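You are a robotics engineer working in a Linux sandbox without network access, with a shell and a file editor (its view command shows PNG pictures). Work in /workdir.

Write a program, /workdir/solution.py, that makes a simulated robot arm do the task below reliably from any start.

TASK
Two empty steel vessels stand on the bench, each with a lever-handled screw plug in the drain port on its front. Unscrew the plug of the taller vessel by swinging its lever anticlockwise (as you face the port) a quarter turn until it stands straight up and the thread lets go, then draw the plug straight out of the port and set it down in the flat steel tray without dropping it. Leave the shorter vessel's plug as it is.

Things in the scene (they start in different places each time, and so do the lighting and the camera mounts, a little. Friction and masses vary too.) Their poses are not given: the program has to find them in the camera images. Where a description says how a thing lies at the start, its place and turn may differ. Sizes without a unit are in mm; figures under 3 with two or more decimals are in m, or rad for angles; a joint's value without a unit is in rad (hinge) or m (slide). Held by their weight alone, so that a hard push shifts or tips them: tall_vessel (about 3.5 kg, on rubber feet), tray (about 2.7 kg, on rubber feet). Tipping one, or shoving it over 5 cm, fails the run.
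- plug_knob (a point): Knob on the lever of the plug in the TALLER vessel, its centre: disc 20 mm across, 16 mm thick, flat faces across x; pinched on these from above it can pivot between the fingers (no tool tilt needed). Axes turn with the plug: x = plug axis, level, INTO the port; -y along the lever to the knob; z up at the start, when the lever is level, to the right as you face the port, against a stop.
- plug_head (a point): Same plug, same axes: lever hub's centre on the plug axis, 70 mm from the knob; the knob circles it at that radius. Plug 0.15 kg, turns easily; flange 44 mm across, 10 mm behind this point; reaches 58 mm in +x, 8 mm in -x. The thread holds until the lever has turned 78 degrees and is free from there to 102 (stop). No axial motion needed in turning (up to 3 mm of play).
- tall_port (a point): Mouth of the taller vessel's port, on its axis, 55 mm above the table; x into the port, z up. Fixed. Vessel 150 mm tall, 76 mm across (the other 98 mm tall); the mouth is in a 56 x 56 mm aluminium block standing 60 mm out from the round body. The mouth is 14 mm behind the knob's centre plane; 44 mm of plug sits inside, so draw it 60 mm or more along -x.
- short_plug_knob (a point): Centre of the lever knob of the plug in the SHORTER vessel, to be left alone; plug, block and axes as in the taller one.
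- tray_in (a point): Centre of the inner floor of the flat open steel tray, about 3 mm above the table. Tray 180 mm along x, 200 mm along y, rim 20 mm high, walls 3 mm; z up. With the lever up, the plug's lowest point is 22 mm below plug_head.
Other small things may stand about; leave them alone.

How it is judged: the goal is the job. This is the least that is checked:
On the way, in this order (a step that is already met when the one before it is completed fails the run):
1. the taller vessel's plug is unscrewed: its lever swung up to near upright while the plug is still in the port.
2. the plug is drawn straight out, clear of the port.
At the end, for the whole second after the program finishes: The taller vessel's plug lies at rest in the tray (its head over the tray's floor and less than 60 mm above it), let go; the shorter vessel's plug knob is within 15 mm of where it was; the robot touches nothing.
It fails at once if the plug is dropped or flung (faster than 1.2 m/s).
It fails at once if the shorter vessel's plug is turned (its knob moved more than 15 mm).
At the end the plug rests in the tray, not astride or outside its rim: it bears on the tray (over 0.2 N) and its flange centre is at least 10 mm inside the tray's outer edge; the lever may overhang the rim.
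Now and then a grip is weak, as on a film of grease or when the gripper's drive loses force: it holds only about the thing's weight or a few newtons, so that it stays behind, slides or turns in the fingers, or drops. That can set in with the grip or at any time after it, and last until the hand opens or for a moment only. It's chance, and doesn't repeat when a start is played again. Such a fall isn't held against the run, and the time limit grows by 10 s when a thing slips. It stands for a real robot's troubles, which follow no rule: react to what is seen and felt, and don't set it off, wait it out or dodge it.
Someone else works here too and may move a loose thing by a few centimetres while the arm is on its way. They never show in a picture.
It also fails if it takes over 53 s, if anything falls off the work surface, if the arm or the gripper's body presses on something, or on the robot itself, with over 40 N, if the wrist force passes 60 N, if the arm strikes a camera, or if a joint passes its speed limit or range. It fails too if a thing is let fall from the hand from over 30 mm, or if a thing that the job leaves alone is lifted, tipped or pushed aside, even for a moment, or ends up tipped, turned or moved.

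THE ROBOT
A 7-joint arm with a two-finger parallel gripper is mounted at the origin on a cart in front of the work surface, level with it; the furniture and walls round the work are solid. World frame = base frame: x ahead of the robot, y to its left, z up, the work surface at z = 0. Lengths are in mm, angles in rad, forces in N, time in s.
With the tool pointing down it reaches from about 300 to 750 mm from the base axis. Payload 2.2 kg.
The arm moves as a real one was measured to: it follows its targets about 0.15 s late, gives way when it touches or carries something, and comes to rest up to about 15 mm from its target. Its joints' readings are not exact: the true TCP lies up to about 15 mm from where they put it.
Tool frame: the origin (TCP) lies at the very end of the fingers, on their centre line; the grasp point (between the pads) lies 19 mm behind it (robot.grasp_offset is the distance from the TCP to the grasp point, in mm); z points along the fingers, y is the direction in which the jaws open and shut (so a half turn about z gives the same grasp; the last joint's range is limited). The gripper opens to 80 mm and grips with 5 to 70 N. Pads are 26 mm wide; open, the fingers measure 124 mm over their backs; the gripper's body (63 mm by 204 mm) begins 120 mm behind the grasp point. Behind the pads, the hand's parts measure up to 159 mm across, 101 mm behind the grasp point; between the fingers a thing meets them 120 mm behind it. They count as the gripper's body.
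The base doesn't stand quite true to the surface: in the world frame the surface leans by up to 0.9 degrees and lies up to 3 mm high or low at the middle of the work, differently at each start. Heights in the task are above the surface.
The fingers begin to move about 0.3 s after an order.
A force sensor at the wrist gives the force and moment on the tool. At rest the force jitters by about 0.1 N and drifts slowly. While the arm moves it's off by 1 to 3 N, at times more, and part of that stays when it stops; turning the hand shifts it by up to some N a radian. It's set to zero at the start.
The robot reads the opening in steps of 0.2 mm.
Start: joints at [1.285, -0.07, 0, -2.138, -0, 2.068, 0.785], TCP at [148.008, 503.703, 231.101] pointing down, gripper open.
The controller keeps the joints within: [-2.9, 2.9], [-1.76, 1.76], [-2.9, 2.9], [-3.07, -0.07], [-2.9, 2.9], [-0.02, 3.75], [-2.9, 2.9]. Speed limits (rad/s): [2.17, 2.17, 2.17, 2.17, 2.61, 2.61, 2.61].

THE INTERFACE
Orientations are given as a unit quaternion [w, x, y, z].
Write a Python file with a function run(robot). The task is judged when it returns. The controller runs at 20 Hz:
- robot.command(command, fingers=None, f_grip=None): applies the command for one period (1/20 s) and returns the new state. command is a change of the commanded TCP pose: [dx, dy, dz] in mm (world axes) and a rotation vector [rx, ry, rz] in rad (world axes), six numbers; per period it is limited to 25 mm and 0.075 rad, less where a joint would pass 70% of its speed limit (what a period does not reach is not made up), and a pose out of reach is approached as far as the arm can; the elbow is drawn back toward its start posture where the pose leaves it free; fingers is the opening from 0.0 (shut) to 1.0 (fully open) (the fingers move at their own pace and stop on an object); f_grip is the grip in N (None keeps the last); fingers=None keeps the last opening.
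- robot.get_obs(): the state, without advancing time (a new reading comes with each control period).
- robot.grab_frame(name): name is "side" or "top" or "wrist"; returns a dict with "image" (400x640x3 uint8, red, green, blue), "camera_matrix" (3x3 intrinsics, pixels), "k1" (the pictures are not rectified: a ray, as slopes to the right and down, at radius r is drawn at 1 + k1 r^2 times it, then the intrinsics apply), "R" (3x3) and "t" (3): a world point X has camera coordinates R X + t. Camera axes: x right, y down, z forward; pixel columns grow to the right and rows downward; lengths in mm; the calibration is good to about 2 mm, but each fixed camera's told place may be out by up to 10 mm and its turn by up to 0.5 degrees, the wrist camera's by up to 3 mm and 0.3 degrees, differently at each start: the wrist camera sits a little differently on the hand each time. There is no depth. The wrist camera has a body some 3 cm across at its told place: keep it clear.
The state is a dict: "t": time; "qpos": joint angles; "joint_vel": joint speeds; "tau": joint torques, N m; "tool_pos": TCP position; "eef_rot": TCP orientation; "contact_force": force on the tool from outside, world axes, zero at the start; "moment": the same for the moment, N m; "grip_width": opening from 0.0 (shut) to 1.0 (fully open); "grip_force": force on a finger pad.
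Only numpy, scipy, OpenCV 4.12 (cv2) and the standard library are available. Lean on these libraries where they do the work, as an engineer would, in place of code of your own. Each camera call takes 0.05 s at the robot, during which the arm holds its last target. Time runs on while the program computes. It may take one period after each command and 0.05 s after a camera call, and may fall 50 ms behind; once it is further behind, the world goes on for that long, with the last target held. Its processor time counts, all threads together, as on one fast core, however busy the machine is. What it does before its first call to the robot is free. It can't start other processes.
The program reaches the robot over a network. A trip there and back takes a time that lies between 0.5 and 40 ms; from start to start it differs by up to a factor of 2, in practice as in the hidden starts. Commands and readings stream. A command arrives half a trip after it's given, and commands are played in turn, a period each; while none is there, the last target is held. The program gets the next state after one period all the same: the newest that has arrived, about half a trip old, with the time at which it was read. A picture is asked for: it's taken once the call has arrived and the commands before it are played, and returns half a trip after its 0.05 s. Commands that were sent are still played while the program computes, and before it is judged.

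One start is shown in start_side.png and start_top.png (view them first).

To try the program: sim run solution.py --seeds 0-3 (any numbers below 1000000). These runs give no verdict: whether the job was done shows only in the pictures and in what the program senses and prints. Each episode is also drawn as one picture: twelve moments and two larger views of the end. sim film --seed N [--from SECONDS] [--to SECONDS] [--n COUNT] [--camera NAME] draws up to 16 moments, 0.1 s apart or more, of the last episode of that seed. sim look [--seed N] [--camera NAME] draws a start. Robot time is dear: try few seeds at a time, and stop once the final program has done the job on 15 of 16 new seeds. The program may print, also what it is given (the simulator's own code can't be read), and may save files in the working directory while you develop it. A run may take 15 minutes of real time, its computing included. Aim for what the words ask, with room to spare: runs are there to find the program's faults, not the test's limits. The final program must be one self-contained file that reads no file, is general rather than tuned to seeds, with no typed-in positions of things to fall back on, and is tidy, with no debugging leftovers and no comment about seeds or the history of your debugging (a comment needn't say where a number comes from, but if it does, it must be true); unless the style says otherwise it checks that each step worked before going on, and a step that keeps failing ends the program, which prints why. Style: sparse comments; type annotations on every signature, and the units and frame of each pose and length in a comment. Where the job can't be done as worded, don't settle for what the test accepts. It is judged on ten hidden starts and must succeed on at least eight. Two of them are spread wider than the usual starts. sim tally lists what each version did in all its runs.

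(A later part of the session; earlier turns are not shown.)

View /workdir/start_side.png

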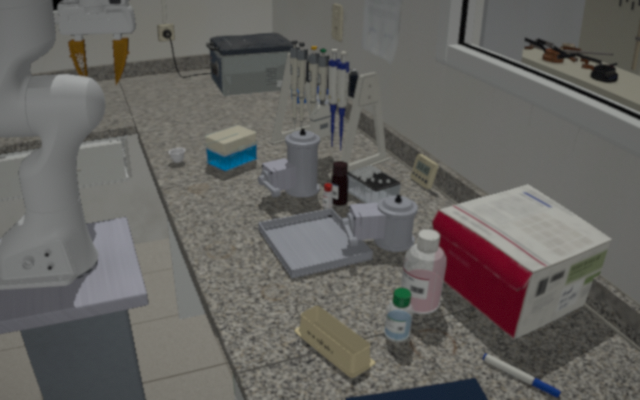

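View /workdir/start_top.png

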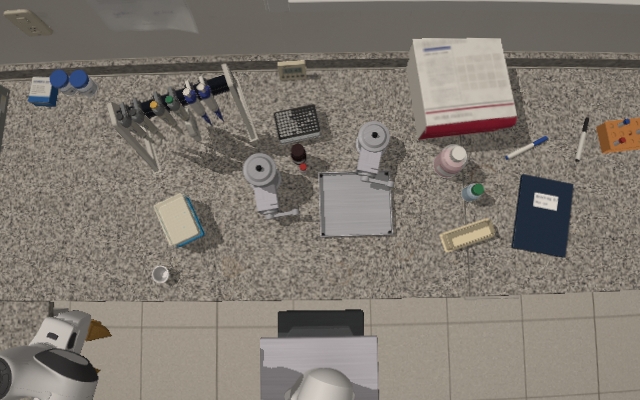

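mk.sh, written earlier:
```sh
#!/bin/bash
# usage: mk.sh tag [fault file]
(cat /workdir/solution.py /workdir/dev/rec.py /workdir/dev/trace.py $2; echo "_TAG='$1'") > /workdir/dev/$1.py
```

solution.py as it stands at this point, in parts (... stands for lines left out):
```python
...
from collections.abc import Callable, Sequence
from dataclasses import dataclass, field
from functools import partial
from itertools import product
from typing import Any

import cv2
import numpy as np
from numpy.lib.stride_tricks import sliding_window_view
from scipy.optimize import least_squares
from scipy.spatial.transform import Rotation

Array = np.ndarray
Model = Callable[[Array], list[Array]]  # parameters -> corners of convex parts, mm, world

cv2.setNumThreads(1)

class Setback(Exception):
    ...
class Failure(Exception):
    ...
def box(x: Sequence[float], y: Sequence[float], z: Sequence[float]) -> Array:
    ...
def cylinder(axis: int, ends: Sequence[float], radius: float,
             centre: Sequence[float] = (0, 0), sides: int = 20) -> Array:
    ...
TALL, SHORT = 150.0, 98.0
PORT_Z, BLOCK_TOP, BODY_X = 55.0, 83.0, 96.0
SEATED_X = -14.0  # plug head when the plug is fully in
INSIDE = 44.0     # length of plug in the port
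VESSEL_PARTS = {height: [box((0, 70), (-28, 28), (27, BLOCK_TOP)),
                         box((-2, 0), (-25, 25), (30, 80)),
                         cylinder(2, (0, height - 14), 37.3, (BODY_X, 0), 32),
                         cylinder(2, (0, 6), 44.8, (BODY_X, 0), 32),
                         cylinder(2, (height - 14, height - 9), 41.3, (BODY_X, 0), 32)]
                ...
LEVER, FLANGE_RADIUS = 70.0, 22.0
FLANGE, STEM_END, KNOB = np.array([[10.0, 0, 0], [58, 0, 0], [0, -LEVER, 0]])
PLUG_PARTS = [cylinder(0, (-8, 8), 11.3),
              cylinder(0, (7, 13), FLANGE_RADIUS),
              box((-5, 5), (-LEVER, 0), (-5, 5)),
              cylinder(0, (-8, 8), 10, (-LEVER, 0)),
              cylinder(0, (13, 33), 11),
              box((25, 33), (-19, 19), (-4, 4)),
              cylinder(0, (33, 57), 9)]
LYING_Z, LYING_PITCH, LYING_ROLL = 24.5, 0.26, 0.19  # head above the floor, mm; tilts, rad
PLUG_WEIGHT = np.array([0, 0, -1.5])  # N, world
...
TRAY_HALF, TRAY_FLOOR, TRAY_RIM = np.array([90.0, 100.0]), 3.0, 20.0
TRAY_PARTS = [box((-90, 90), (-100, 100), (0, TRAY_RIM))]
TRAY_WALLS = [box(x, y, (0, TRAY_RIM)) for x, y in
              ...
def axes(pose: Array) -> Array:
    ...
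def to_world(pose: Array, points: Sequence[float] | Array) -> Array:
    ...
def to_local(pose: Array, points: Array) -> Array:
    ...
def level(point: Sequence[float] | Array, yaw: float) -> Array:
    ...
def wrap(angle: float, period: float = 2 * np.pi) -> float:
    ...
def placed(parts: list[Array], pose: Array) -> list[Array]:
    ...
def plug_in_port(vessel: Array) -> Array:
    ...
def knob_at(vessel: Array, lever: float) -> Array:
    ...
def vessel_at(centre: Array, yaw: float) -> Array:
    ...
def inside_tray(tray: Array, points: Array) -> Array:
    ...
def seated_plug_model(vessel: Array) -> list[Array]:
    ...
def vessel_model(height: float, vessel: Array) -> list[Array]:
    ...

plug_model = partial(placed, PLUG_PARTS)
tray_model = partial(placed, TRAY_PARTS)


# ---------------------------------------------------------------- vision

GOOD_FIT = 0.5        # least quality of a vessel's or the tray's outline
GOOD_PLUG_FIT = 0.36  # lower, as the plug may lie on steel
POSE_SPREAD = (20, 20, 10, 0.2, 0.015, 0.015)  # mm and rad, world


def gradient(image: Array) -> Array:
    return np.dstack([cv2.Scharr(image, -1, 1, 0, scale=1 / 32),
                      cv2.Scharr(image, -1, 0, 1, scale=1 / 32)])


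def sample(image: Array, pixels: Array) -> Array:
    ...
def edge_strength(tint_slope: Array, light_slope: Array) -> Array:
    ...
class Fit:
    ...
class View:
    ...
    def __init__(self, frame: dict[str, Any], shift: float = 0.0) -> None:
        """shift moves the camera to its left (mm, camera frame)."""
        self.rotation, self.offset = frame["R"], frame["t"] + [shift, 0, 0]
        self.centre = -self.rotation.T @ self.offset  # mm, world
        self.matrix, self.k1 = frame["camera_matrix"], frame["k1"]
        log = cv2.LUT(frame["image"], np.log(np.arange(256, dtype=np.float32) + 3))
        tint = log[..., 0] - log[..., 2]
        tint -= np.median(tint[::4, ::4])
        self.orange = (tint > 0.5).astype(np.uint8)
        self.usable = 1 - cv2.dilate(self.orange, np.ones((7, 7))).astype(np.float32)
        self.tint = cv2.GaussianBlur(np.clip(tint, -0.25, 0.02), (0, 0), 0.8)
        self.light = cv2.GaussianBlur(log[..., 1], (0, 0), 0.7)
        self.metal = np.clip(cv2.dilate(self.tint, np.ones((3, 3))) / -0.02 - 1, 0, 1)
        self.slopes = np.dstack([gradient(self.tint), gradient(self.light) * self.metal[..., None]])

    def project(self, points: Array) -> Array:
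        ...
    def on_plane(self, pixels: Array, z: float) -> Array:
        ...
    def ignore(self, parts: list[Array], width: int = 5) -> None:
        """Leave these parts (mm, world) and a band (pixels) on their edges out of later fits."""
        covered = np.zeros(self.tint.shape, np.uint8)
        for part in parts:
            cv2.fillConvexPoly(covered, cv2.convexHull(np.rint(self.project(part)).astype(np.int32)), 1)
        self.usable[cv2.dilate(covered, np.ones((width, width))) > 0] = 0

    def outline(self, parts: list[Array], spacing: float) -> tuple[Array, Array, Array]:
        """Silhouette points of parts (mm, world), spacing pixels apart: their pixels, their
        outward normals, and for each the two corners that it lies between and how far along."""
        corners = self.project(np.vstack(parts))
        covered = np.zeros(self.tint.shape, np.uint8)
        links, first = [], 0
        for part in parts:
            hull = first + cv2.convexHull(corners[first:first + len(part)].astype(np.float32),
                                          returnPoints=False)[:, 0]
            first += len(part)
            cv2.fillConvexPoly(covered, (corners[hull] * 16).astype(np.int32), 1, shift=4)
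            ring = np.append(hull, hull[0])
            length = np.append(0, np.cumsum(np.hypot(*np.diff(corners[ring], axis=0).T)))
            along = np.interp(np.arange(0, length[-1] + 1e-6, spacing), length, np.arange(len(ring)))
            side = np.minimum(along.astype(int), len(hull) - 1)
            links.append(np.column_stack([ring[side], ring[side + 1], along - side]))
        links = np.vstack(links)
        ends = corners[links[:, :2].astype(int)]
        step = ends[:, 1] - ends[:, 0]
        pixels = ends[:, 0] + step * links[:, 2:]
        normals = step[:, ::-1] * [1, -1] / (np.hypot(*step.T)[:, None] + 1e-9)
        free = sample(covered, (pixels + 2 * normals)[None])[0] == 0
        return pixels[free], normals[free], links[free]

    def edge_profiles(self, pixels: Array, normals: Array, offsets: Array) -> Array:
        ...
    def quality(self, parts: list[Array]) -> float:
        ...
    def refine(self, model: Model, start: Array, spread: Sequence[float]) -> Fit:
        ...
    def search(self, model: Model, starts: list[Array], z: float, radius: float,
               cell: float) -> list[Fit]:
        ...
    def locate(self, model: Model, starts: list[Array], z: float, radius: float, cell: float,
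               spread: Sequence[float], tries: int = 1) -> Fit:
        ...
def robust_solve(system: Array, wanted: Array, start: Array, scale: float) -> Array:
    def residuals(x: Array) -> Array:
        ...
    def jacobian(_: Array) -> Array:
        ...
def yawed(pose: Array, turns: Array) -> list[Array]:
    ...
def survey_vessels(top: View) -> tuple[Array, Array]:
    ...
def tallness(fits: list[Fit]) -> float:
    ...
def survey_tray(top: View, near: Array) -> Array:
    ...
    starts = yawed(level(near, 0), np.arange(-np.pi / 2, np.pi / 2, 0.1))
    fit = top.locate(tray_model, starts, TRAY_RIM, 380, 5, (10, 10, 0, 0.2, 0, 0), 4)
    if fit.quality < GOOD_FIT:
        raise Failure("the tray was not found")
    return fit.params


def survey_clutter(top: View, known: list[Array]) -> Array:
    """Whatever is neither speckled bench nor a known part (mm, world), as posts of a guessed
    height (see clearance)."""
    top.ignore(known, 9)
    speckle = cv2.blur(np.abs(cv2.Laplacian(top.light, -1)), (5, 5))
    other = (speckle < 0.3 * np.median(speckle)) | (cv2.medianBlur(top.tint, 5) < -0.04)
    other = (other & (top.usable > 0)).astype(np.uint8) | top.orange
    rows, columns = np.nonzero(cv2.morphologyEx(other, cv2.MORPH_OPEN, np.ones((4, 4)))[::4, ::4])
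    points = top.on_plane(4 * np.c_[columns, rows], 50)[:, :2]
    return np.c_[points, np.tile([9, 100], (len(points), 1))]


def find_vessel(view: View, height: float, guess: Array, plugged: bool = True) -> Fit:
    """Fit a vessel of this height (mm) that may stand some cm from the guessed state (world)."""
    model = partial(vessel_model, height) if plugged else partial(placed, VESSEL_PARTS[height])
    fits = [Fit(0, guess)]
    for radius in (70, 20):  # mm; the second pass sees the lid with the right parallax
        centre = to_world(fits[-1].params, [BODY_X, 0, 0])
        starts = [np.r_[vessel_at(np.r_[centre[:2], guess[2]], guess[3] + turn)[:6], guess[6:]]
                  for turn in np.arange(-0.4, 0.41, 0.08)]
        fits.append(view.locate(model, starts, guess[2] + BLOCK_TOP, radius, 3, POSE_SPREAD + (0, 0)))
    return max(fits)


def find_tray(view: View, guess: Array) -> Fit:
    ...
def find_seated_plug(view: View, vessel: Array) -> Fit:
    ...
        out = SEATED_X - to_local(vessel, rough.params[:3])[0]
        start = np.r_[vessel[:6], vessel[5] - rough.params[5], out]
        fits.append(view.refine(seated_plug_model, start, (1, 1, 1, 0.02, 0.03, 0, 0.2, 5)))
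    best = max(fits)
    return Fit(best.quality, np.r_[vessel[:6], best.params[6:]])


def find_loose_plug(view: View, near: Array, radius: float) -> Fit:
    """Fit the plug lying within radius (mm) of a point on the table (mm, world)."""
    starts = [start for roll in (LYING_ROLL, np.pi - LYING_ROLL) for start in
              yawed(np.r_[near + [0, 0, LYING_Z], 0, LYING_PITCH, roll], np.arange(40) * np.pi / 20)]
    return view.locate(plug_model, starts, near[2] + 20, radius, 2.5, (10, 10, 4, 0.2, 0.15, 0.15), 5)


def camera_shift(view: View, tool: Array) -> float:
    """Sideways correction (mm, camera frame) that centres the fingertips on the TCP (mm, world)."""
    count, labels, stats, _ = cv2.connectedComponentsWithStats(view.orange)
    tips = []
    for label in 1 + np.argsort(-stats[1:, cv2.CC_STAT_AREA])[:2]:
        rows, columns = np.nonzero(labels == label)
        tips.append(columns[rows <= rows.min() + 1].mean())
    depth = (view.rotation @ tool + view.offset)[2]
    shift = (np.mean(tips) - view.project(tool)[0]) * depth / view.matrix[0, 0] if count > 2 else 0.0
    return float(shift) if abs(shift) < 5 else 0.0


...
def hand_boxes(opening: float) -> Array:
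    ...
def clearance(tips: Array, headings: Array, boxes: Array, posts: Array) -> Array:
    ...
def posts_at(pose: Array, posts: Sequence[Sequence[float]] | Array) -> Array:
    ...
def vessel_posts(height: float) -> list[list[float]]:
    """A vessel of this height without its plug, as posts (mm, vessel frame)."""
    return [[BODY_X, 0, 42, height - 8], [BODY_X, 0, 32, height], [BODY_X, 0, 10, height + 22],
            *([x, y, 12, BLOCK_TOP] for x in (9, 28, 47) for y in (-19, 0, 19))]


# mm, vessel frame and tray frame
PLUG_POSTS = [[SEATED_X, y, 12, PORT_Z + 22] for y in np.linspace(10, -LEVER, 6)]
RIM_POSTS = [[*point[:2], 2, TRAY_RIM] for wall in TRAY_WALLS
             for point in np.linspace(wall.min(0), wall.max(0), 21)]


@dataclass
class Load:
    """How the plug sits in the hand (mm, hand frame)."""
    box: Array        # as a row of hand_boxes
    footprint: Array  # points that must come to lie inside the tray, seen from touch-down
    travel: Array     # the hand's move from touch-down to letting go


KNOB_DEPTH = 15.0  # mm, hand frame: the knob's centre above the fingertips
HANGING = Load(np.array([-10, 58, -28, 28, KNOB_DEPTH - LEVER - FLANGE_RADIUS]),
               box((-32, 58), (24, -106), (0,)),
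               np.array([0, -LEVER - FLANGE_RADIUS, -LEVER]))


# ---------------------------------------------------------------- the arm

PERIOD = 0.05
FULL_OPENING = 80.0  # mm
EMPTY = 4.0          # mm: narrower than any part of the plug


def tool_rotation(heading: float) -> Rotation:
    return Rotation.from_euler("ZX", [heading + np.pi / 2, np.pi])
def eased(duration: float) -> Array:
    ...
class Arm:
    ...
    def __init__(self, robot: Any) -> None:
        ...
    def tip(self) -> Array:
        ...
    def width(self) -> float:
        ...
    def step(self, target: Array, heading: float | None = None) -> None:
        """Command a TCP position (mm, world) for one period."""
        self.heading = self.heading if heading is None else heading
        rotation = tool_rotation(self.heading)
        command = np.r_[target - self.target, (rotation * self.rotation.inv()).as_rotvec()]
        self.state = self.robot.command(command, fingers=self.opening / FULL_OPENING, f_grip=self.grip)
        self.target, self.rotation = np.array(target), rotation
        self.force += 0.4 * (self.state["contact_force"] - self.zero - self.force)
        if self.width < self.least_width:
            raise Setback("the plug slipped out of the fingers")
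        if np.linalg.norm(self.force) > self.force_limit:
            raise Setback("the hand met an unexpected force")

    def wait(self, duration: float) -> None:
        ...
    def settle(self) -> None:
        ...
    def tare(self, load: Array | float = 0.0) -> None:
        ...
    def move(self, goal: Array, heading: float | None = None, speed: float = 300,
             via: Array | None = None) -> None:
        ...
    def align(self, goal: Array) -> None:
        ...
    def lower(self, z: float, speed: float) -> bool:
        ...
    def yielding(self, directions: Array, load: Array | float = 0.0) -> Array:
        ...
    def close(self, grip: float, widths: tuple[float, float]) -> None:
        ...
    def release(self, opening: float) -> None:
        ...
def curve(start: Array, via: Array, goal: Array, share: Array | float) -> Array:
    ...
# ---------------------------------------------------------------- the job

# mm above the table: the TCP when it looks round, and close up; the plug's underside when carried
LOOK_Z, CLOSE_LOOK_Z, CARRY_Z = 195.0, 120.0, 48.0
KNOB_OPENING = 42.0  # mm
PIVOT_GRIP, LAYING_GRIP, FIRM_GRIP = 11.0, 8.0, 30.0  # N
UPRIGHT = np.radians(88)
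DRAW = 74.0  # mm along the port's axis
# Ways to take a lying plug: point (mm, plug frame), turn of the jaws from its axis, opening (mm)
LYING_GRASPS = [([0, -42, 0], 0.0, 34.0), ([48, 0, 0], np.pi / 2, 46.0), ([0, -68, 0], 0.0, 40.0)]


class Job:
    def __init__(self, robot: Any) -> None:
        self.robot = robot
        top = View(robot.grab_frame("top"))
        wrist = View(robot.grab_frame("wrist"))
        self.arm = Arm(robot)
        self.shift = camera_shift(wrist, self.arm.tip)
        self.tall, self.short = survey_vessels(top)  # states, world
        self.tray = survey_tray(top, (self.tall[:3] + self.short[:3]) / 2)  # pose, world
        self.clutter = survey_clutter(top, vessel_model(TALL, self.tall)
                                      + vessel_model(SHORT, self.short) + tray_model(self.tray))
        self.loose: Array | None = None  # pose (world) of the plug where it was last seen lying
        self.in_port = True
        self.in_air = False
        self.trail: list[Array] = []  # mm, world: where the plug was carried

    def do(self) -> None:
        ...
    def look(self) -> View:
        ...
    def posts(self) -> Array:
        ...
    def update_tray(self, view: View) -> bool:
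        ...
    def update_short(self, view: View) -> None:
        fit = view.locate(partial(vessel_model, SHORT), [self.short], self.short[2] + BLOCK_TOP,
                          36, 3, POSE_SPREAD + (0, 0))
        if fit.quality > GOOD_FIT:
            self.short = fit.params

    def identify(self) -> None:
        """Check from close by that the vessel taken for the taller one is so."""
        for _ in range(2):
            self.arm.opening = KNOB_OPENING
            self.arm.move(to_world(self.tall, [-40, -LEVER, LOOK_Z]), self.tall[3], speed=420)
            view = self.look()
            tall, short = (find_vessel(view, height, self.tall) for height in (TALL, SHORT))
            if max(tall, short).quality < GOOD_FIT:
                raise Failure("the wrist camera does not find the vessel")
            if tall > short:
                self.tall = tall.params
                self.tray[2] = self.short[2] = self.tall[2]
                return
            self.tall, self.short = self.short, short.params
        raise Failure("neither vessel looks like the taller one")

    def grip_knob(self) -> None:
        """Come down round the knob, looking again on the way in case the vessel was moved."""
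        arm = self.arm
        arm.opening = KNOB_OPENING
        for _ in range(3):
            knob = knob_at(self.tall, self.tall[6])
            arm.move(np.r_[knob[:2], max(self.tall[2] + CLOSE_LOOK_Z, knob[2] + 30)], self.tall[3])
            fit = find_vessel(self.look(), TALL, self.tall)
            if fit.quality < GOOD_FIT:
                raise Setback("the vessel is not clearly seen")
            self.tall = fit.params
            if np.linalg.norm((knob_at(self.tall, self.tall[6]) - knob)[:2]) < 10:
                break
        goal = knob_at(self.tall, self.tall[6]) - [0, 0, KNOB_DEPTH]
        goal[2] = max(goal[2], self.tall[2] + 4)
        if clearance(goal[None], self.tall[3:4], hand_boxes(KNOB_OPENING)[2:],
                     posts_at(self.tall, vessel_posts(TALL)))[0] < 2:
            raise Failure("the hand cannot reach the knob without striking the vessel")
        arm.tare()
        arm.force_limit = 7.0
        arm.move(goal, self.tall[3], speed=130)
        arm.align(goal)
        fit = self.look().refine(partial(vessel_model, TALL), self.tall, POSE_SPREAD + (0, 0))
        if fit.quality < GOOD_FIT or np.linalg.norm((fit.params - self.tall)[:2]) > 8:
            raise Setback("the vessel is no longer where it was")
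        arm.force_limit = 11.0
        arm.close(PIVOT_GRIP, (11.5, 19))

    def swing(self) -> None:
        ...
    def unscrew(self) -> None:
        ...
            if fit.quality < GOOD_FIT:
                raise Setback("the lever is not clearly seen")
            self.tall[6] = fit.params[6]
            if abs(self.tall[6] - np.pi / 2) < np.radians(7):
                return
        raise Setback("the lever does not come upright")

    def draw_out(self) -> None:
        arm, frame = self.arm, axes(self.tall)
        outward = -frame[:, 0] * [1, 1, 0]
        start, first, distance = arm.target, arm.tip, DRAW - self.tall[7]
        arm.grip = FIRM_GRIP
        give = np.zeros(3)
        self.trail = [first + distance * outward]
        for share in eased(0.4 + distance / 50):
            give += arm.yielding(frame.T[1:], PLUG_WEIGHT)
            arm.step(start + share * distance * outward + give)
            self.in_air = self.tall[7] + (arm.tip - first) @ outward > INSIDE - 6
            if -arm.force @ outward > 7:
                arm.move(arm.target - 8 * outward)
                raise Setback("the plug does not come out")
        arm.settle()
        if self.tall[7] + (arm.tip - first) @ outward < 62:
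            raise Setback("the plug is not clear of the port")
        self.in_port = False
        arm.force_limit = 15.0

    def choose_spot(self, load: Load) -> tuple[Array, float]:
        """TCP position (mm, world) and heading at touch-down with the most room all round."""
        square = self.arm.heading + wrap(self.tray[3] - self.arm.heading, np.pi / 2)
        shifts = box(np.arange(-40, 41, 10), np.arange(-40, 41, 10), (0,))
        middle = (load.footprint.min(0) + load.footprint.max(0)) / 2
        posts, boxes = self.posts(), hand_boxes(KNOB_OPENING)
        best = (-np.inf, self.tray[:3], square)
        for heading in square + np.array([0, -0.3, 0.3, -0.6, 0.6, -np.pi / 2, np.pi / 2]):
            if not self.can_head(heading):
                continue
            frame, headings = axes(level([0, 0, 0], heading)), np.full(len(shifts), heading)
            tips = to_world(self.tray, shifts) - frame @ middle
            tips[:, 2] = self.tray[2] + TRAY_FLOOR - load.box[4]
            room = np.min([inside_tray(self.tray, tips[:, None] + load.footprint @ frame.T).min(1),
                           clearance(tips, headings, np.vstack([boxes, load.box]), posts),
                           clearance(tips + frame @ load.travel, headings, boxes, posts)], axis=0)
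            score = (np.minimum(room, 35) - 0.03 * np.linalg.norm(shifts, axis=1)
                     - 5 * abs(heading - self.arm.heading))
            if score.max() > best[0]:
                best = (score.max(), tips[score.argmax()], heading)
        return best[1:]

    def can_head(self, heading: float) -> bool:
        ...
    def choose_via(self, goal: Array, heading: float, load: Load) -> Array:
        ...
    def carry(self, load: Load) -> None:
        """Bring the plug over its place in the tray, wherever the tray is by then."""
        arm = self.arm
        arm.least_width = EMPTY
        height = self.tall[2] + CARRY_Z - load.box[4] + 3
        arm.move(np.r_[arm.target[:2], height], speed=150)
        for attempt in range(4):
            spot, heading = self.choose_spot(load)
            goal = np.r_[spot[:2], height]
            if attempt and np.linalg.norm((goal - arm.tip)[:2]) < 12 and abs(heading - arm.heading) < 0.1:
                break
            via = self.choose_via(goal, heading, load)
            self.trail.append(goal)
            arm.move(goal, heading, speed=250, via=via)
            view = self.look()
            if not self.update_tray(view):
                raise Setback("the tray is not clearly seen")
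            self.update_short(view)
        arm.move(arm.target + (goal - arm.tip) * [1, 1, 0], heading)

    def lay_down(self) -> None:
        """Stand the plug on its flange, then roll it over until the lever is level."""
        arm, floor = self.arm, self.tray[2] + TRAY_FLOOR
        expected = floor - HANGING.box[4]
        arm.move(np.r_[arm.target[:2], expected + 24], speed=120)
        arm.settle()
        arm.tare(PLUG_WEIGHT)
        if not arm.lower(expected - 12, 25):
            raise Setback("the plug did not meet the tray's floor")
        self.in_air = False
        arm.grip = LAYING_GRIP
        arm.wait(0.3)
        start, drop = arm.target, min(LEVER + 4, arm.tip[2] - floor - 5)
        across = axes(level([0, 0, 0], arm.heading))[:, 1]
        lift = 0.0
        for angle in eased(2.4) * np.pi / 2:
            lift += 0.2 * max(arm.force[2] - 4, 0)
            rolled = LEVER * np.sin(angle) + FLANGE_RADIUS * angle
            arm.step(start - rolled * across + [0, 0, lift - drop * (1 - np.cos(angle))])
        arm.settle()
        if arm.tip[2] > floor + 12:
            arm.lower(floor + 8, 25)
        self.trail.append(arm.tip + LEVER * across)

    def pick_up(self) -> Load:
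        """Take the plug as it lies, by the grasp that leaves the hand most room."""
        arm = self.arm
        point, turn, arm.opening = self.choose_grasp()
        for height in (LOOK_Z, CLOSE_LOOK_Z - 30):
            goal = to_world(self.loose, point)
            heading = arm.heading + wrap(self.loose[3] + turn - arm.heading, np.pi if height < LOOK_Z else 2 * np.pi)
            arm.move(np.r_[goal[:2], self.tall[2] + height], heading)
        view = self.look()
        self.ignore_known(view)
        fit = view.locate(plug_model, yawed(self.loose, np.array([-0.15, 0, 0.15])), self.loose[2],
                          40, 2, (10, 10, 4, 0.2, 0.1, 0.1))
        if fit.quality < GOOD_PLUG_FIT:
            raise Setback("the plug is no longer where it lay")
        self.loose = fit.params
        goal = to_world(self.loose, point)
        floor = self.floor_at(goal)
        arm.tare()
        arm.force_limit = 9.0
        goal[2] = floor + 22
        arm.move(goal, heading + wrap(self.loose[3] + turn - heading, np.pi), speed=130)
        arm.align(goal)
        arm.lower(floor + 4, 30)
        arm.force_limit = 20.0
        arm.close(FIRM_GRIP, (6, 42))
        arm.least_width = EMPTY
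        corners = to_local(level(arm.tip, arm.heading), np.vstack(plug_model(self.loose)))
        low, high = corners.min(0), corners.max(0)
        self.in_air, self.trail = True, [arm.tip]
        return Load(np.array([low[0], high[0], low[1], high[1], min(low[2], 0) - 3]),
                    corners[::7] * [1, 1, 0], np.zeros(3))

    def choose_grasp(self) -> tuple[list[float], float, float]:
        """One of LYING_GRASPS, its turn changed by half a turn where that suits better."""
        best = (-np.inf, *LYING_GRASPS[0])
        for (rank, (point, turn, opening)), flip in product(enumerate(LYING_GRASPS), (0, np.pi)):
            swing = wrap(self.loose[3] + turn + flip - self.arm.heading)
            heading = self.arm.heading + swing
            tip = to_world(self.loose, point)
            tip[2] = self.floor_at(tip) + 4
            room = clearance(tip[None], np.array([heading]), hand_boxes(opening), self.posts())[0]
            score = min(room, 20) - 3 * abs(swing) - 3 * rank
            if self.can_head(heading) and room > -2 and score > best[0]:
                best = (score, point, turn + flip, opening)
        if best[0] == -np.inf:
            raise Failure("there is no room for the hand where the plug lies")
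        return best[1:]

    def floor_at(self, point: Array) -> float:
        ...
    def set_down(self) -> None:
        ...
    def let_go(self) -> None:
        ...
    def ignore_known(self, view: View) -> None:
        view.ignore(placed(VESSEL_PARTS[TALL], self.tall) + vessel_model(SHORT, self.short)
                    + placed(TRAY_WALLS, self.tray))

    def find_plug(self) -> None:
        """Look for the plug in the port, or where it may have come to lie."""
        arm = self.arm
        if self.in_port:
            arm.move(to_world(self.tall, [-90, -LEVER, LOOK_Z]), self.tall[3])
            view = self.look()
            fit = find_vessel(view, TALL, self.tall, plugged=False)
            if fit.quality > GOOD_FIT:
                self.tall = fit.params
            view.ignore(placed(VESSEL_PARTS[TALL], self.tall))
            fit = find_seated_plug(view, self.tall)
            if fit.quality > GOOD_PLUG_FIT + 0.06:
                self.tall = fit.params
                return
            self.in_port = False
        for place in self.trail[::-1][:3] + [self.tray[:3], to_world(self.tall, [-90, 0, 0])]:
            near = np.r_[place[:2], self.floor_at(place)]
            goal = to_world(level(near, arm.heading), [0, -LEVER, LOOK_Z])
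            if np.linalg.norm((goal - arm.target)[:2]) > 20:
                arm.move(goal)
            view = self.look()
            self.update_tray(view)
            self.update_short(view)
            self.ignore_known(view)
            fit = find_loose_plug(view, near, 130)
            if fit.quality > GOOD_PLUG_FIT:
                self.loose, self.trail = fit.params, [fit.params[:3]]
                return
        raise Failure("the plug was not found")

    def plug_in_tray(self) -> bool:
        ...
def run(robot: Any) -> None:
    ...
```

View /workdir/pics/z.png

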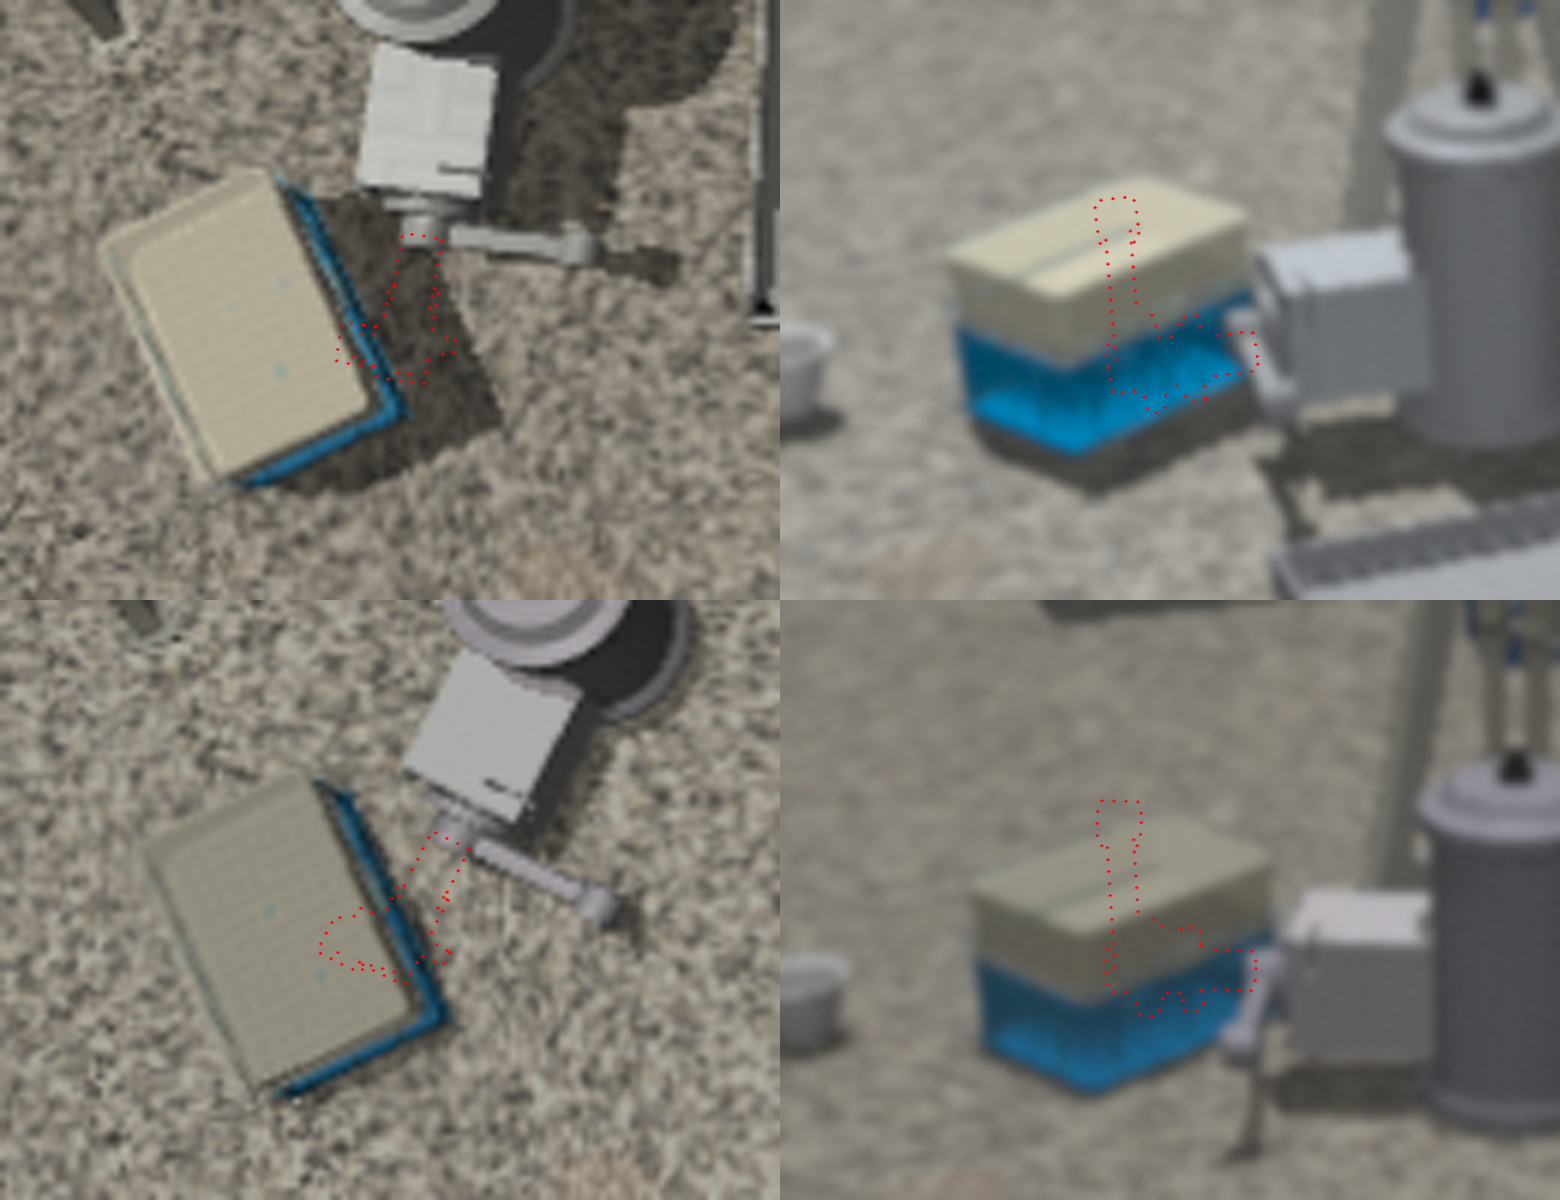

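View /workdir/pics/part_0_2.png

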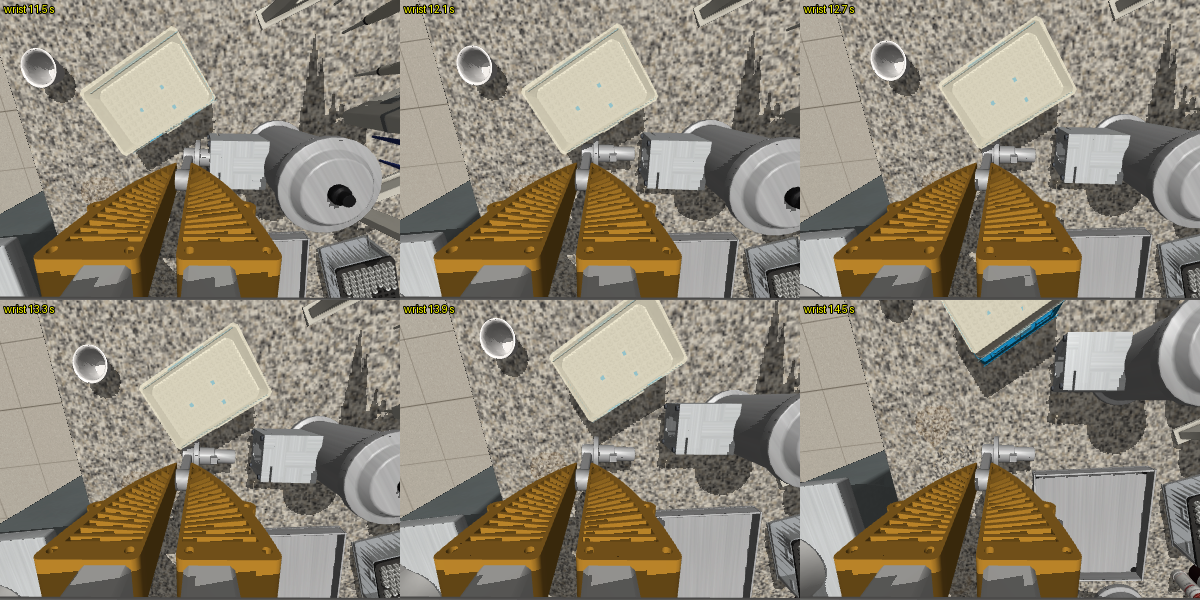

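```bash
cd /workdir; python3 - <<'E'
s=open('solution.py').read()
def rep(a,b,n=1):
    global s
    assert s.count(a)==n,(s.count(a),a)
    s=s.replace(a,b)
def between(a,b,new):
    global s
    i=s.index(a);j=s.index(b,i); s=s[:i]+new+s[j:]
rep("from scipy.spatial.transform","from scipy.spatial import KDTree\nfrom scipy.spatial.transform")
between("GOOD_FIT = 0.5","POSE_SPREAD",'''GOOD_FIT = 0.36  # least quality of an outline against the bench
GOOD_FIT_ON_STEEL = 0.2
''')
rep('''        self.orange = (tint > 0.5).astype(np.uint8)
''','''        self.warm = tint > 0.25
        self.orange = (tint > 0.5).astype(np.uint8)
''')
rep('''    def outline(self,''','''    def ignore_posts(self, posts: Array) -> None:
        """Leave clutter (posts, mm, world) out of later fits."""
        points = np.c_[posts[:, :2], np.full(len(posts), CLUTTER_Z)]
        radii = posts[:, 2] * self.matrix[0, 0] / (self.centre[2] - CLUTTER_Z)
        for pixel, radius in zip(self.project(points).astype(int), radii):
            cv2.circle(self.usable, pixel.tolist(), int(radius) + 1, 0, -1)

    def outline(self,''')
rep("POSE_SPREAD = (20, 20, 10, 0.2, 0.015, 0.015)  # mm and rad, world\n","POSE_SPREAD = (20, 20, 10, 0.2, 0.015, 0.015)  # mm and rad, world\nCLUTTER_Z, CLUTTER_TOP = 50.0, 100.0  # mm, world: guessed middle and top of unknown things\n")
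between("def survey_clutter","def find_vessel",'''def find_clutter(view: View) -> Array:
    """Whatever is usable but not speckled bench, as posts [x, y, radius, top] (mm, world)."""
    speckle = cv2.blur(np.abs(cv2.Laplacian(view.light, -1)), (5, 5))
    square = np.ones((4, 4))
    smooth = cv2.morphologyEx((speckle < 0.3 * np.median(speckle)).astype(np.uint8), cv2.MORPH_OPEN, square)
    other = cv2.dilate(smooth, square) | (cv2.medianBlur(view.tint, 5) < -0.04) | view.warm
    rows, columns = np.nonzero(cv2.morphologyEx(other * view.usable, cv2.MORPH_OPEN, square)[::4, ::4])
    if not len(rows):
        return np.empty((0, 4))
    radius = 3 * (view.centre[2] - CLUTTER_Z) / view.matrix[0, 0]
    points = view.on_plane(4 * np.c_[columns, rows], CLUTTER_Z)[:, :2]
    return np.c_[points, np.tile([radius, CLUTTER_TOP], (len(points), 1))]


''')
between("def find_loose_plug","def camera_shift",'''def find_loose_plug(view: View, starts: list[Array], radius: float, tray: Array) -> Fit:
    """Fit the plug within radius (mm) of the starts (poses, world). The quality is given as a
    share of the least that will do, which is less where the tray is behind the plug."""
    fits = []
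    for rough in view.search(plug_model, starts, starts[0][2] - 5, radius, 2.5)[:5]:
        fit = view.refine(plug_model, rough.params, (10, 10, 4, 0.2, 0.15, 0.15))
        on_steel = np.mean(inside_tray(tray, np.vstack(plug_model(fit.params))) > 0)
        fits.append(Fit(fit.quality / np.interp(on_steel, (0, 1), (GOOD_FIT, GOOD_FIT_ON_STEEL)), fit.params))
    return max(fits)


def lying_poses(place: Array) -> list[Array]:
    """The ways the plug can lie with its head over a point on a floor (mm, world)."""
    return [np.r_[place + [0, 0, LYING_Z], yaw, LYING_PITCH, roll]
            for yaw in np.arange(40) * np.pi / 20 for roll in (LYING_ROLL, np.pi - LYING_ROLL)]


''')
between("HANGING = Load","\n\n# ---------------------------------------------------------------- the arm",'''HANGING = Load(np.array([[x0, x1, -radius, radius, KNOB_DEPTH - LEVER - FLANGE_RADIUS] for x0, x1, radius
                         in [(-8, 8, 12), (7, 13, FLANGE_RADIUS), (13, 58, 11)]]),
               box((-32, 58), (24, -106), (0,)),
               np.array([0, -LEVER - FLANGE_RADIUS, -LEVER]))


def draw_path(out: float, length: float, veer: float, shares: Array) -> tuple[Array, Array]:
    """The knob's displacements (mm, vessel frame) and the plug's turns on the way from being
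    out to being length (mm) out. A veer swings the head aside as the stem's end leaves the port."""
    pivot, free = STEM_END[0] - 4, INSIDE + 2
    total = free + (length - free + pivot * (1 - np.cos(veer))) / np.cos(veer)
    drawn = out + shares * (total - out)
    turns = veer * np.clip((drawn - max(out, INSIDE / 2)) / (INSIDE / 2), 0, 1)
    reach = pivot + np.maximum(drawn - free, 0)
    along = out + pivot - np.minimum(drawn, free) - reach * np.cos(turns)
    return np.c_[along, -reach * np.sin(turns), np.zeros(len(shares))], turns
''')
rep('''    box: Array        # as a row of hand_boxes
''','''    boxes: Array      # as rows of hand_boxes
''')
rep('''    travel: Array     # the hand's move from touch-down to letting go
''','''    travel: Array     # the hand's move from touch-down to letting go

    @property
    def underside(self) -> float:
        return self.boxes[:, 4].min()
''')
s=s.replace("load.box[4]","load.underside").replace("HANGING.box[4]","HANGING.underside").replace("load.box]","load.boxes]")
rep("Load(np.array([low[0], high[0], low[1], high[1], min(low[2], 0) - 3]),","Load(np.array([[low[0], high[0], low[1], high[1], min(low[2], 0) - 3]]),")
rep('''        if np.linalg.norm(self.force) > self.force_limit:
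''','''        if np.linalg.norm(self.force) > self.force_limit:
            self.force_limit = np.inf
            self.step(self.target + (self.tip - self.target).clip(-14, 14))
''')
rep("DRAW = 74.0  # mm along the port's axis\n","""# Ways to draw the plug, the best first: length along the port's axis (mm), veer
DRAWS = [(74.0, 0.0), (66.0, 0.0), *product([66.0], np.outer(np.arange(1, 8), [0.1, -0.1]).ravel())]
""")
between("        self.clutter = survey_clutter","        self.loose:",'''        top.usable[:] = 1
        top.ignore(vessel_model(TALL, self.tall) + vessel_model(SHORT, self.short) + tray_model(self.tray), 9)
        self.clutter = find_clutter(top)  # posts, mm, world
''')
rep('''                self.tall = tall.params
                self.tray[2] = self.short[2] = self.tall[2]
                return
''','''                self.register(tall.params, view)
                return
''')
rep('''    def grip_knob(self)''','''    def register(self, tall: Array, view: View) -> None:
        """Bring the top camera's findings in line with the wrist camera's tall vessel (world),
        and take the wrist camera's sharper outline of any clutter in front of the port."""
        offset = np.r_[np.clip(tall[:2] - self.tall[:2], -25, 25), tall[2]]
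        self.tall = tall
        self.tray[:3] += offset
        self.short[:3] += offset
        self.clutter[:, :2] += offset[:2]
        view.ignore(vessel_model(TALL, tall), 9)
        close = find_clutter(view)
        close = close[KDTree(self.clutter[:, :2]).query(close[:, :2])[0] < 30]
        lane = to_world(tall, [-70, 0, 0])[:2]
        self.clutter = np.vstack([self.clutter[np.hypot(*(self.clutter[:, :2] - lane).T) > 100],
                                  close[np.hypot(*(close[:, :2] - lane).T) < 100]])

    def grip_knob(self)''')
between("    def draw_out(self)","    def choose_spot",'''    def choose_draw(self) -> tuple[float, float]:
        """The first of DRAWS that keeps the plug off the clutter, or else the roomiest."""
        knob = knob_at(self.tall, np.pi / 2) - [0, 0, KNOB_DEPTH]
        rooms = []
        for length, veer in DRAWS:
            moves, turns = draw_path(self.tall[7], length, veer, np.linspace(0.2, 1, 16))
            tips = knob + moves @ axes(self.tall).T
            gaps = clearance(tips, self.tall[3] + turns, HANGING.boxes, self.clutter)
            rooms.append(np.minimum(gaps - 4, 0).mean() - 0.2 * abs(veer))
        return DRAWS[np.argmax(rooms)]

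    def draw_out(self) -> None:
        arm, frame = self.arm, axes(level(self.tall[:3], self.tall[3]))
        length, veer = self.choose_draw()
        if veer:
            print(f"Something stands before the port: veering {np.degrees(veer):.0f} degrees on the way out")
        out, start, first, heading = self.tall[7], arm.target, arm.tip, arm.heading
        moves, turns = draw_path(out, length, veer, eased(0.4 + (length - out) / 50 + 3 * abs(veer)))
        arm.grip = FIRM_GRIP
        self.trail = [first + frame @ moves[-1]]
        give = np.zeros(3)
        for move, turn in zip(moves, turns):
            give += arm.yielding(frame.T[1:], PLUG_WEIGHT)
            arm.step(start + frame @ move + give, heading + turn)
            self.in_air = out + (first - arm.tip) @ frame[:, 0] > INSIDE - 4
            if arm.force @ frame[:, 0] > 7:
                arm.move(arm.target + 10 * frame[:, 0])
                break
        arm.settle()
        if out + (first - arm.tip) @ frame[:, 0] < INSIDE + 6:
            self.in_air = out + (first - arm.tip) @ frame[:, 0] > INSIDE - 4
            raise Setback("the plug does not come out")
        self.in_port, self.in_air = False, True
        arm.force_limit = 15.0

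''')
between("        point, turn, arm.opening = self.choose_grasp()","        goal = to_world(self.loose, point)\n        floor",'''        point, heading, arm.opening = self.choose_grasp()
        above = to_world(self.loose, point)[:2]
        arm.move(np.r_[above, self.tall[2] + LOOK_Z], heading)
        arm.move(np.r_[above, self.tall[2] + CLOSE_LOOK_Z - 30])
        view = self.look()
        self.ignore_known(view)
        fit = find_loose_plug(view, yawed(self.loose, np.array([-0.15, 0, 0.15])), 40, self.tray)
        if fit.quality < 1:
            raise Setback("the plug is no longer where it lay")
        heading += wrap(fit.params[3] - self.loose[3])
        self.loose = fit.params
''')
rep("arm.move(goal, heading + wrap(self.loose[3] + turn - heading, np.pi), speed=130)","arm.move(goal, heading, speed=100)")
rep('''"""One of LYING_GRASPS, its turn changed by half a turn where that suits better."""''','''"""Point (mm, plug frame), heading and opening (mm) of the best of LYING_GRASPS."""''')
rep("best = (score, point, turn + flip, opening)","best = (score, point, heading, opening)")
rep('''                    + placed(TRAY_WALLS, self.tray))
''','''                    + placed(TRAY_WALLS, self.tray))
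        view.ignore_posts(self.clutter[inside_tray(self.tray, self.clutter[:, :3]) < 0])
''')
rep("if fit.quality > GOOD_PLUG_FIT + 0.06:","if fit.quality > GOOD_FIT_ON_STEEL + 0.08:")
rep('''            fit = find_loose_plug(view, near, 130)
            if fit.quality > GOOD_PLUG_FIT:''','''            fit = find_loose_plug(view, lying_poses(near), 130, self.tray)
            if fit.quality > 1:''')
rep("36, 3, POSE_SPREAD","48, 3, POSE_SPREAD")
open('solution.py','w').write(s)
E
sed -i 's/^_Q=\[\]/_Q=[]\n_cd=Job.choose_draw\ndef _c(self):\n    r=_cd(self); _Q.append("draw%.0f,%.1f"%r); _R.notes.append(("clutter",self.clutter.copy())); return r\nJob.choose_draw=_c/' dev/trace.py
dev/mk.sh b; sim run dev/b.py --seeds 2,4,7,9
```

```text
seed 2: ran (26.62 s, 1.61 s of it while the program computed)
  peaks (forces smoothed over 0.04 s; joint_speed as a share of its limit): {'wrist_N': 4.75, 'joint_speed': 0.36}; upsets: ['tray was moved 19 mm at 4.8 s']
  printed:
     identify  t=2.8 Fmax=4.7 F=[ 0.1 -0.3 -0. ] w=42.0 g=0 tip=[485. 230. 194.] tall [534.7 289.2  12.7] [-7.5 -2.4  0.4  0. ] out 0.0 vess:0.66 vess:0.47
     grip_knob t=7.3 Fmax=4.4 F=[-0.5 -0.5  0.7] w=14.6 g=11 tip=[507. 224.  49.] tall [534.2 290.   10.7] [-7.3 -2.1  0.6  0. ] out 0.0 vess:0.64
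     swing     t=10.5 Fmax=5.4 F=[-0.7 -2.6  0.7] w=14.4 g=11 tip=[514. 289. 124.] tall [534.2 290.   10.7] [-7.3 -2.1  0.6 86.5] out 0.0 
     unscrew   t=10.8 Fmax=5.4 F=[-0.5 -2.4  1.3] w=14.4 g=11 tip=[515. 292. 124.] tall [534.2 290.   10.7] [-7.3 -2.1  0.6 86.3] out 0.0 
    Something stands before the port: veering 17 degrees on the way out
     draw_out  t=13.9 Fmax=3.7 F=[ 0.2  0.1 -1.8] w=13.6 g=30 tip=[445. 274. 126.]  draw66,0.3
     carry     t=18.1 Fmax=3.0 F=[-0.1 -0.3 -1.5] w=13.6 g=30 tip=[571.  77. 135.] tray [580.   36.4   6.5] -3 head -3 tray:0.66 tray:0.65
     lay_down  t=22.8 Fmax=4.6 F=[-0.7 -1.2  1.6] w=14.8 g=8 tip=[558. -27.  20.]  
     let_go    t=24.5 Fmax=3.7 F=[-0.3 -1.3  2. ] w=42.0 g=0 tip=[568. -23. 192.]  
     find_plug t=25.0 Fmax=2.1 F=[-0.2 -0.1  0.1] w=42.0 g=0 tip=[565. -23. 205.] loose [568.9  33.5  34.2] [-5. 12.  8.] in [90. 43. 30.] tray:0.68 loos:1.47
    25.0 s: the plug lies in the tray
    saved b_54827
seed 4: ran (26.27 s, 1.43 s of it while the program computed)
  peaks (forces smoothed over 0.04 s; joint_speed as a share of its limit): {'wrist_N': 4.81, 'joint_speed': 0.44}
  printed:
     identify  t=2.6 Fmax=5.6 F=[0.1 0.4 0. ] w=42.0 g=0 tip=[450. 246. 195.] tall [533.8 294.   10.6] [-26.8  -1.8   0.    0. ] out 0.0 vess:0.67 vess:0.46
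     grip_knob t=7.1 Fmax=4.0 F=[-0.1 -0.6  1. ] w=14.6 g=11 tip=[487. 241.  48.] tall [533.1 294.2   8.7] [-26.5  -1.3  -0.1   0. ] out 0.0 vess:0.65
     swing     t=10.3 Fmax=5.2 F=[-1.2 -1.9  1. ] w=14.4 g=11 tip=[515. 299. 123.] tall [533.1 294.2   8.7] [-26.5  -1.3  -0.1  86.4] out 0.0 
     unscrew   t=10.6 Fmax=5.2 F=[-1.5 -2.1  1.4] w=14.4 g=11 tip=[517. 302. 123.] tall [533.1 294.2   8.7] [-26.5  -1.3  -0.1  86.6] out 0.0 
    Something stands before the port: veering 40 degrees on the way out
     draw_out  t=14.8 Fmax=3.6 F=[ 0.3 -0.2 -1.4] w=13.6 g=30 tip=[428. 272. 125.]  draw66,0.7
     carry     t=17.7 Fmax=5.9 F=[ 0.4  0.3 -1.5] w=13.6 g=30 tip=[461.  48. 134.] tray [482.5   3.3   7.1] 6 head 6 tray:0.70
     lay_down  t=22.4 Fmax=5.7 F=[ 0.1 -0.1  2.1] w=14.8 g=8 tip=[472. -65.  21.]  
     let_go    t=24.1 Fmax=4.3 F=[1.6 0.8 1.6] w=42.0 g=0 tip=[486. -60. 190.]  
     find_plug t=24.7 Fmax=2.1 F=[0.1 0.6 0.3] w=42.0 g=0 tip=[481. -59. 203.] loose [472.3  -2.4  34.4] [ 3. 15.  9.] in [88. 42. 29.] tray:0.70 loos:1.82
    24.7 s: the plug lies in the tray
    saved b_56220
seed 7: ran (25.73 s, 1.6 s of it while the program computed)
  peaks (forces smoothed over 0.04 s; joint_speed as a share of its limit): {'wrist_N': 4.9, 'joint_speed': 0.43}
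  printed:
     identify  t=3.6 Fmax=4.6 F=[-0.1  0.   0.1] w=42.0 g=0 tip=[ 462. -108.  196.] tall [503.1 -39.   10.2] [ 8.4 -2.2 -0.3  0. ] out 0.0 vess:0.60 vess:0.46
     grip_knob t=8.0 Fmax=4.0 F=[-0.6  0.2  1.1] w=14.8 g=11 tip=[ 499. -105.   47.] tall [503.3 -37.3   8.3] [ 8.6 -2.  -0.1  0. ] out 0.0 vess:0.56
     swing     t=11.5 Fmax=5.4 F=[-0.1 -2.8  1.5] w=14.3 g=11 tip=[488. -40. 122.] tall [503.3 -37.3   8.3] [ 8.6 -2.  -0.1 86.7] out 0.0 
     unscrew   t=11.8 Fmax=5.4 F=[-0.  -2.6  1.6] w=14.3 g=11 tip=[488. -37. 123.] tall [503.3 -37.3   8.3] [ 8.6 -2.  -0.1 85.9] out 0.0 
     draw_out  t=14.1 Fmax=3.3 F=[ 0.2  0.1 -1.7] w=13.6 g=30 tip=[411. -44. 123.]  draw74,0.0
     carry     t=16.9 Fmax=3.9 F=[ 0.2 -0.4 -1.6] w=13.6 g=30 tip=[405. 162. 135.] tray [428.1 129.3   9.4] -6 head 12 tray:0.51
     lay_down  t=21.6 Fmax=4.2 F=[-0.3 -0.1  1.3] w=14.8 g=8 tip=[424.  68.  20.]  
     let_go    t=23.4 Fmax=3.0 F=[-0.3 -0.   0.3] w=42.0 g=0 tip=[435.  73. 189.]  
     find_plug t=23.9 Fmax=1.8 F=[ 0.2 -0.1 -0.4] w=42.0 g=0 tip=[430.  72. 202.] loose [418.8 126.4  37. ] [11. 17. 10.] in [89. 45. 33.] tray:0.61 loos:1.45
    23.9 s: the plug lies in the tray
    saved b_53938
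seed 9: ran (27.41 s, 1.44 s of it while the program computed)
  peaks (forces smoothed over 0.04 s; joint_speed as a share of its limit): {'wrist_N': 4.73, 'joint_speed': 0.44}; upsets: ['tray was moved 22 mm at 16.1 s']
  printed:
     identify  t=4.3 Fmax=3.5 F=[-0.   0.2 -0.4] w=42.0 g=0 tip=[ 609. -264.  190.] tall [ 643.4 -204.3   10.7] [-3.4 -1.  -0.8  0. ] out 0.0 vess:0.65 vess:0.45
     grip_knob t=8.9 Fmax=3.9 F=[-0.3  0.1  0.4] w=14.6 g=11 tip=[ 625. -273.   48.] tall [ 644.  -204.1    9.1] [-3.4 -0.9 -0.6  0. ] out 0.0 vess:0.62
     swing     t=12.3 Fmax=5.3 F=[-0.7 -2.7  1.5] w=14.3 g=11 tip=[ 630. -206.  123.] tall [ 644.  -204.1    9.1] [-3.4 -0.9 -0.6 86.8] out 0.0 
     unscrew   t=12.6 Fmax=5.3 F=[-0.5 -2.9  1.5] w=14.3 g=11 tip=[ 630. -203.  123.] tall [ 644.  -204.1    9.1] [-3.4 -0.9 -0.6 86.4] out 0.0 
     draw_out  t=15.0 Fmax=4.3 F=[ 0.  -0.2 -1.6] w=13.6 g=30 tip=[ 549. -195.  123.]  draw74,0.0
     carry     t=18.8 Fmax=3.7 F=[ 0.1 -0.2 -1.6] w=13.6 g=30 tip=[466.  37. 134.] tray [478.   -3.8   6.5] -4 head -4 tray:0.70 tray:0.69
     lay_down  t=23.5 Fmax=6.5 F=[-0.3  0.1  1.7] w=14.8 g=8 tip=[459. -65.  19.]  
     let_go    t=25.3 Fmax=3.9 F=[-0.5  0.6  1.5] w=42.0 g=0 tip=[470. -62. 190.]  
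     find_plug t=25.8 Fmax=3.1 F=[-0.   0.1  0.3] w=42.0 g=0 tip=[466. -62. 203.] loose [466.7  -4.2  33.8] [-3.  9. 12.] in [90. 42. 33.] tray:0.68 loos:1.45
    25.8 s: the plug lies in the tray
    saved b_55674
seed 2 drawn, picture: /workdir/pics/film_24_2.png
seed 4 drawn, picture: /workdir/pics/film_24_4.png
seed 7 drawn, picture: /workdir/pics/film_24_7.png
seed 9 drawn, picture: /workdir/pics/film_24_9.png
4 run
```

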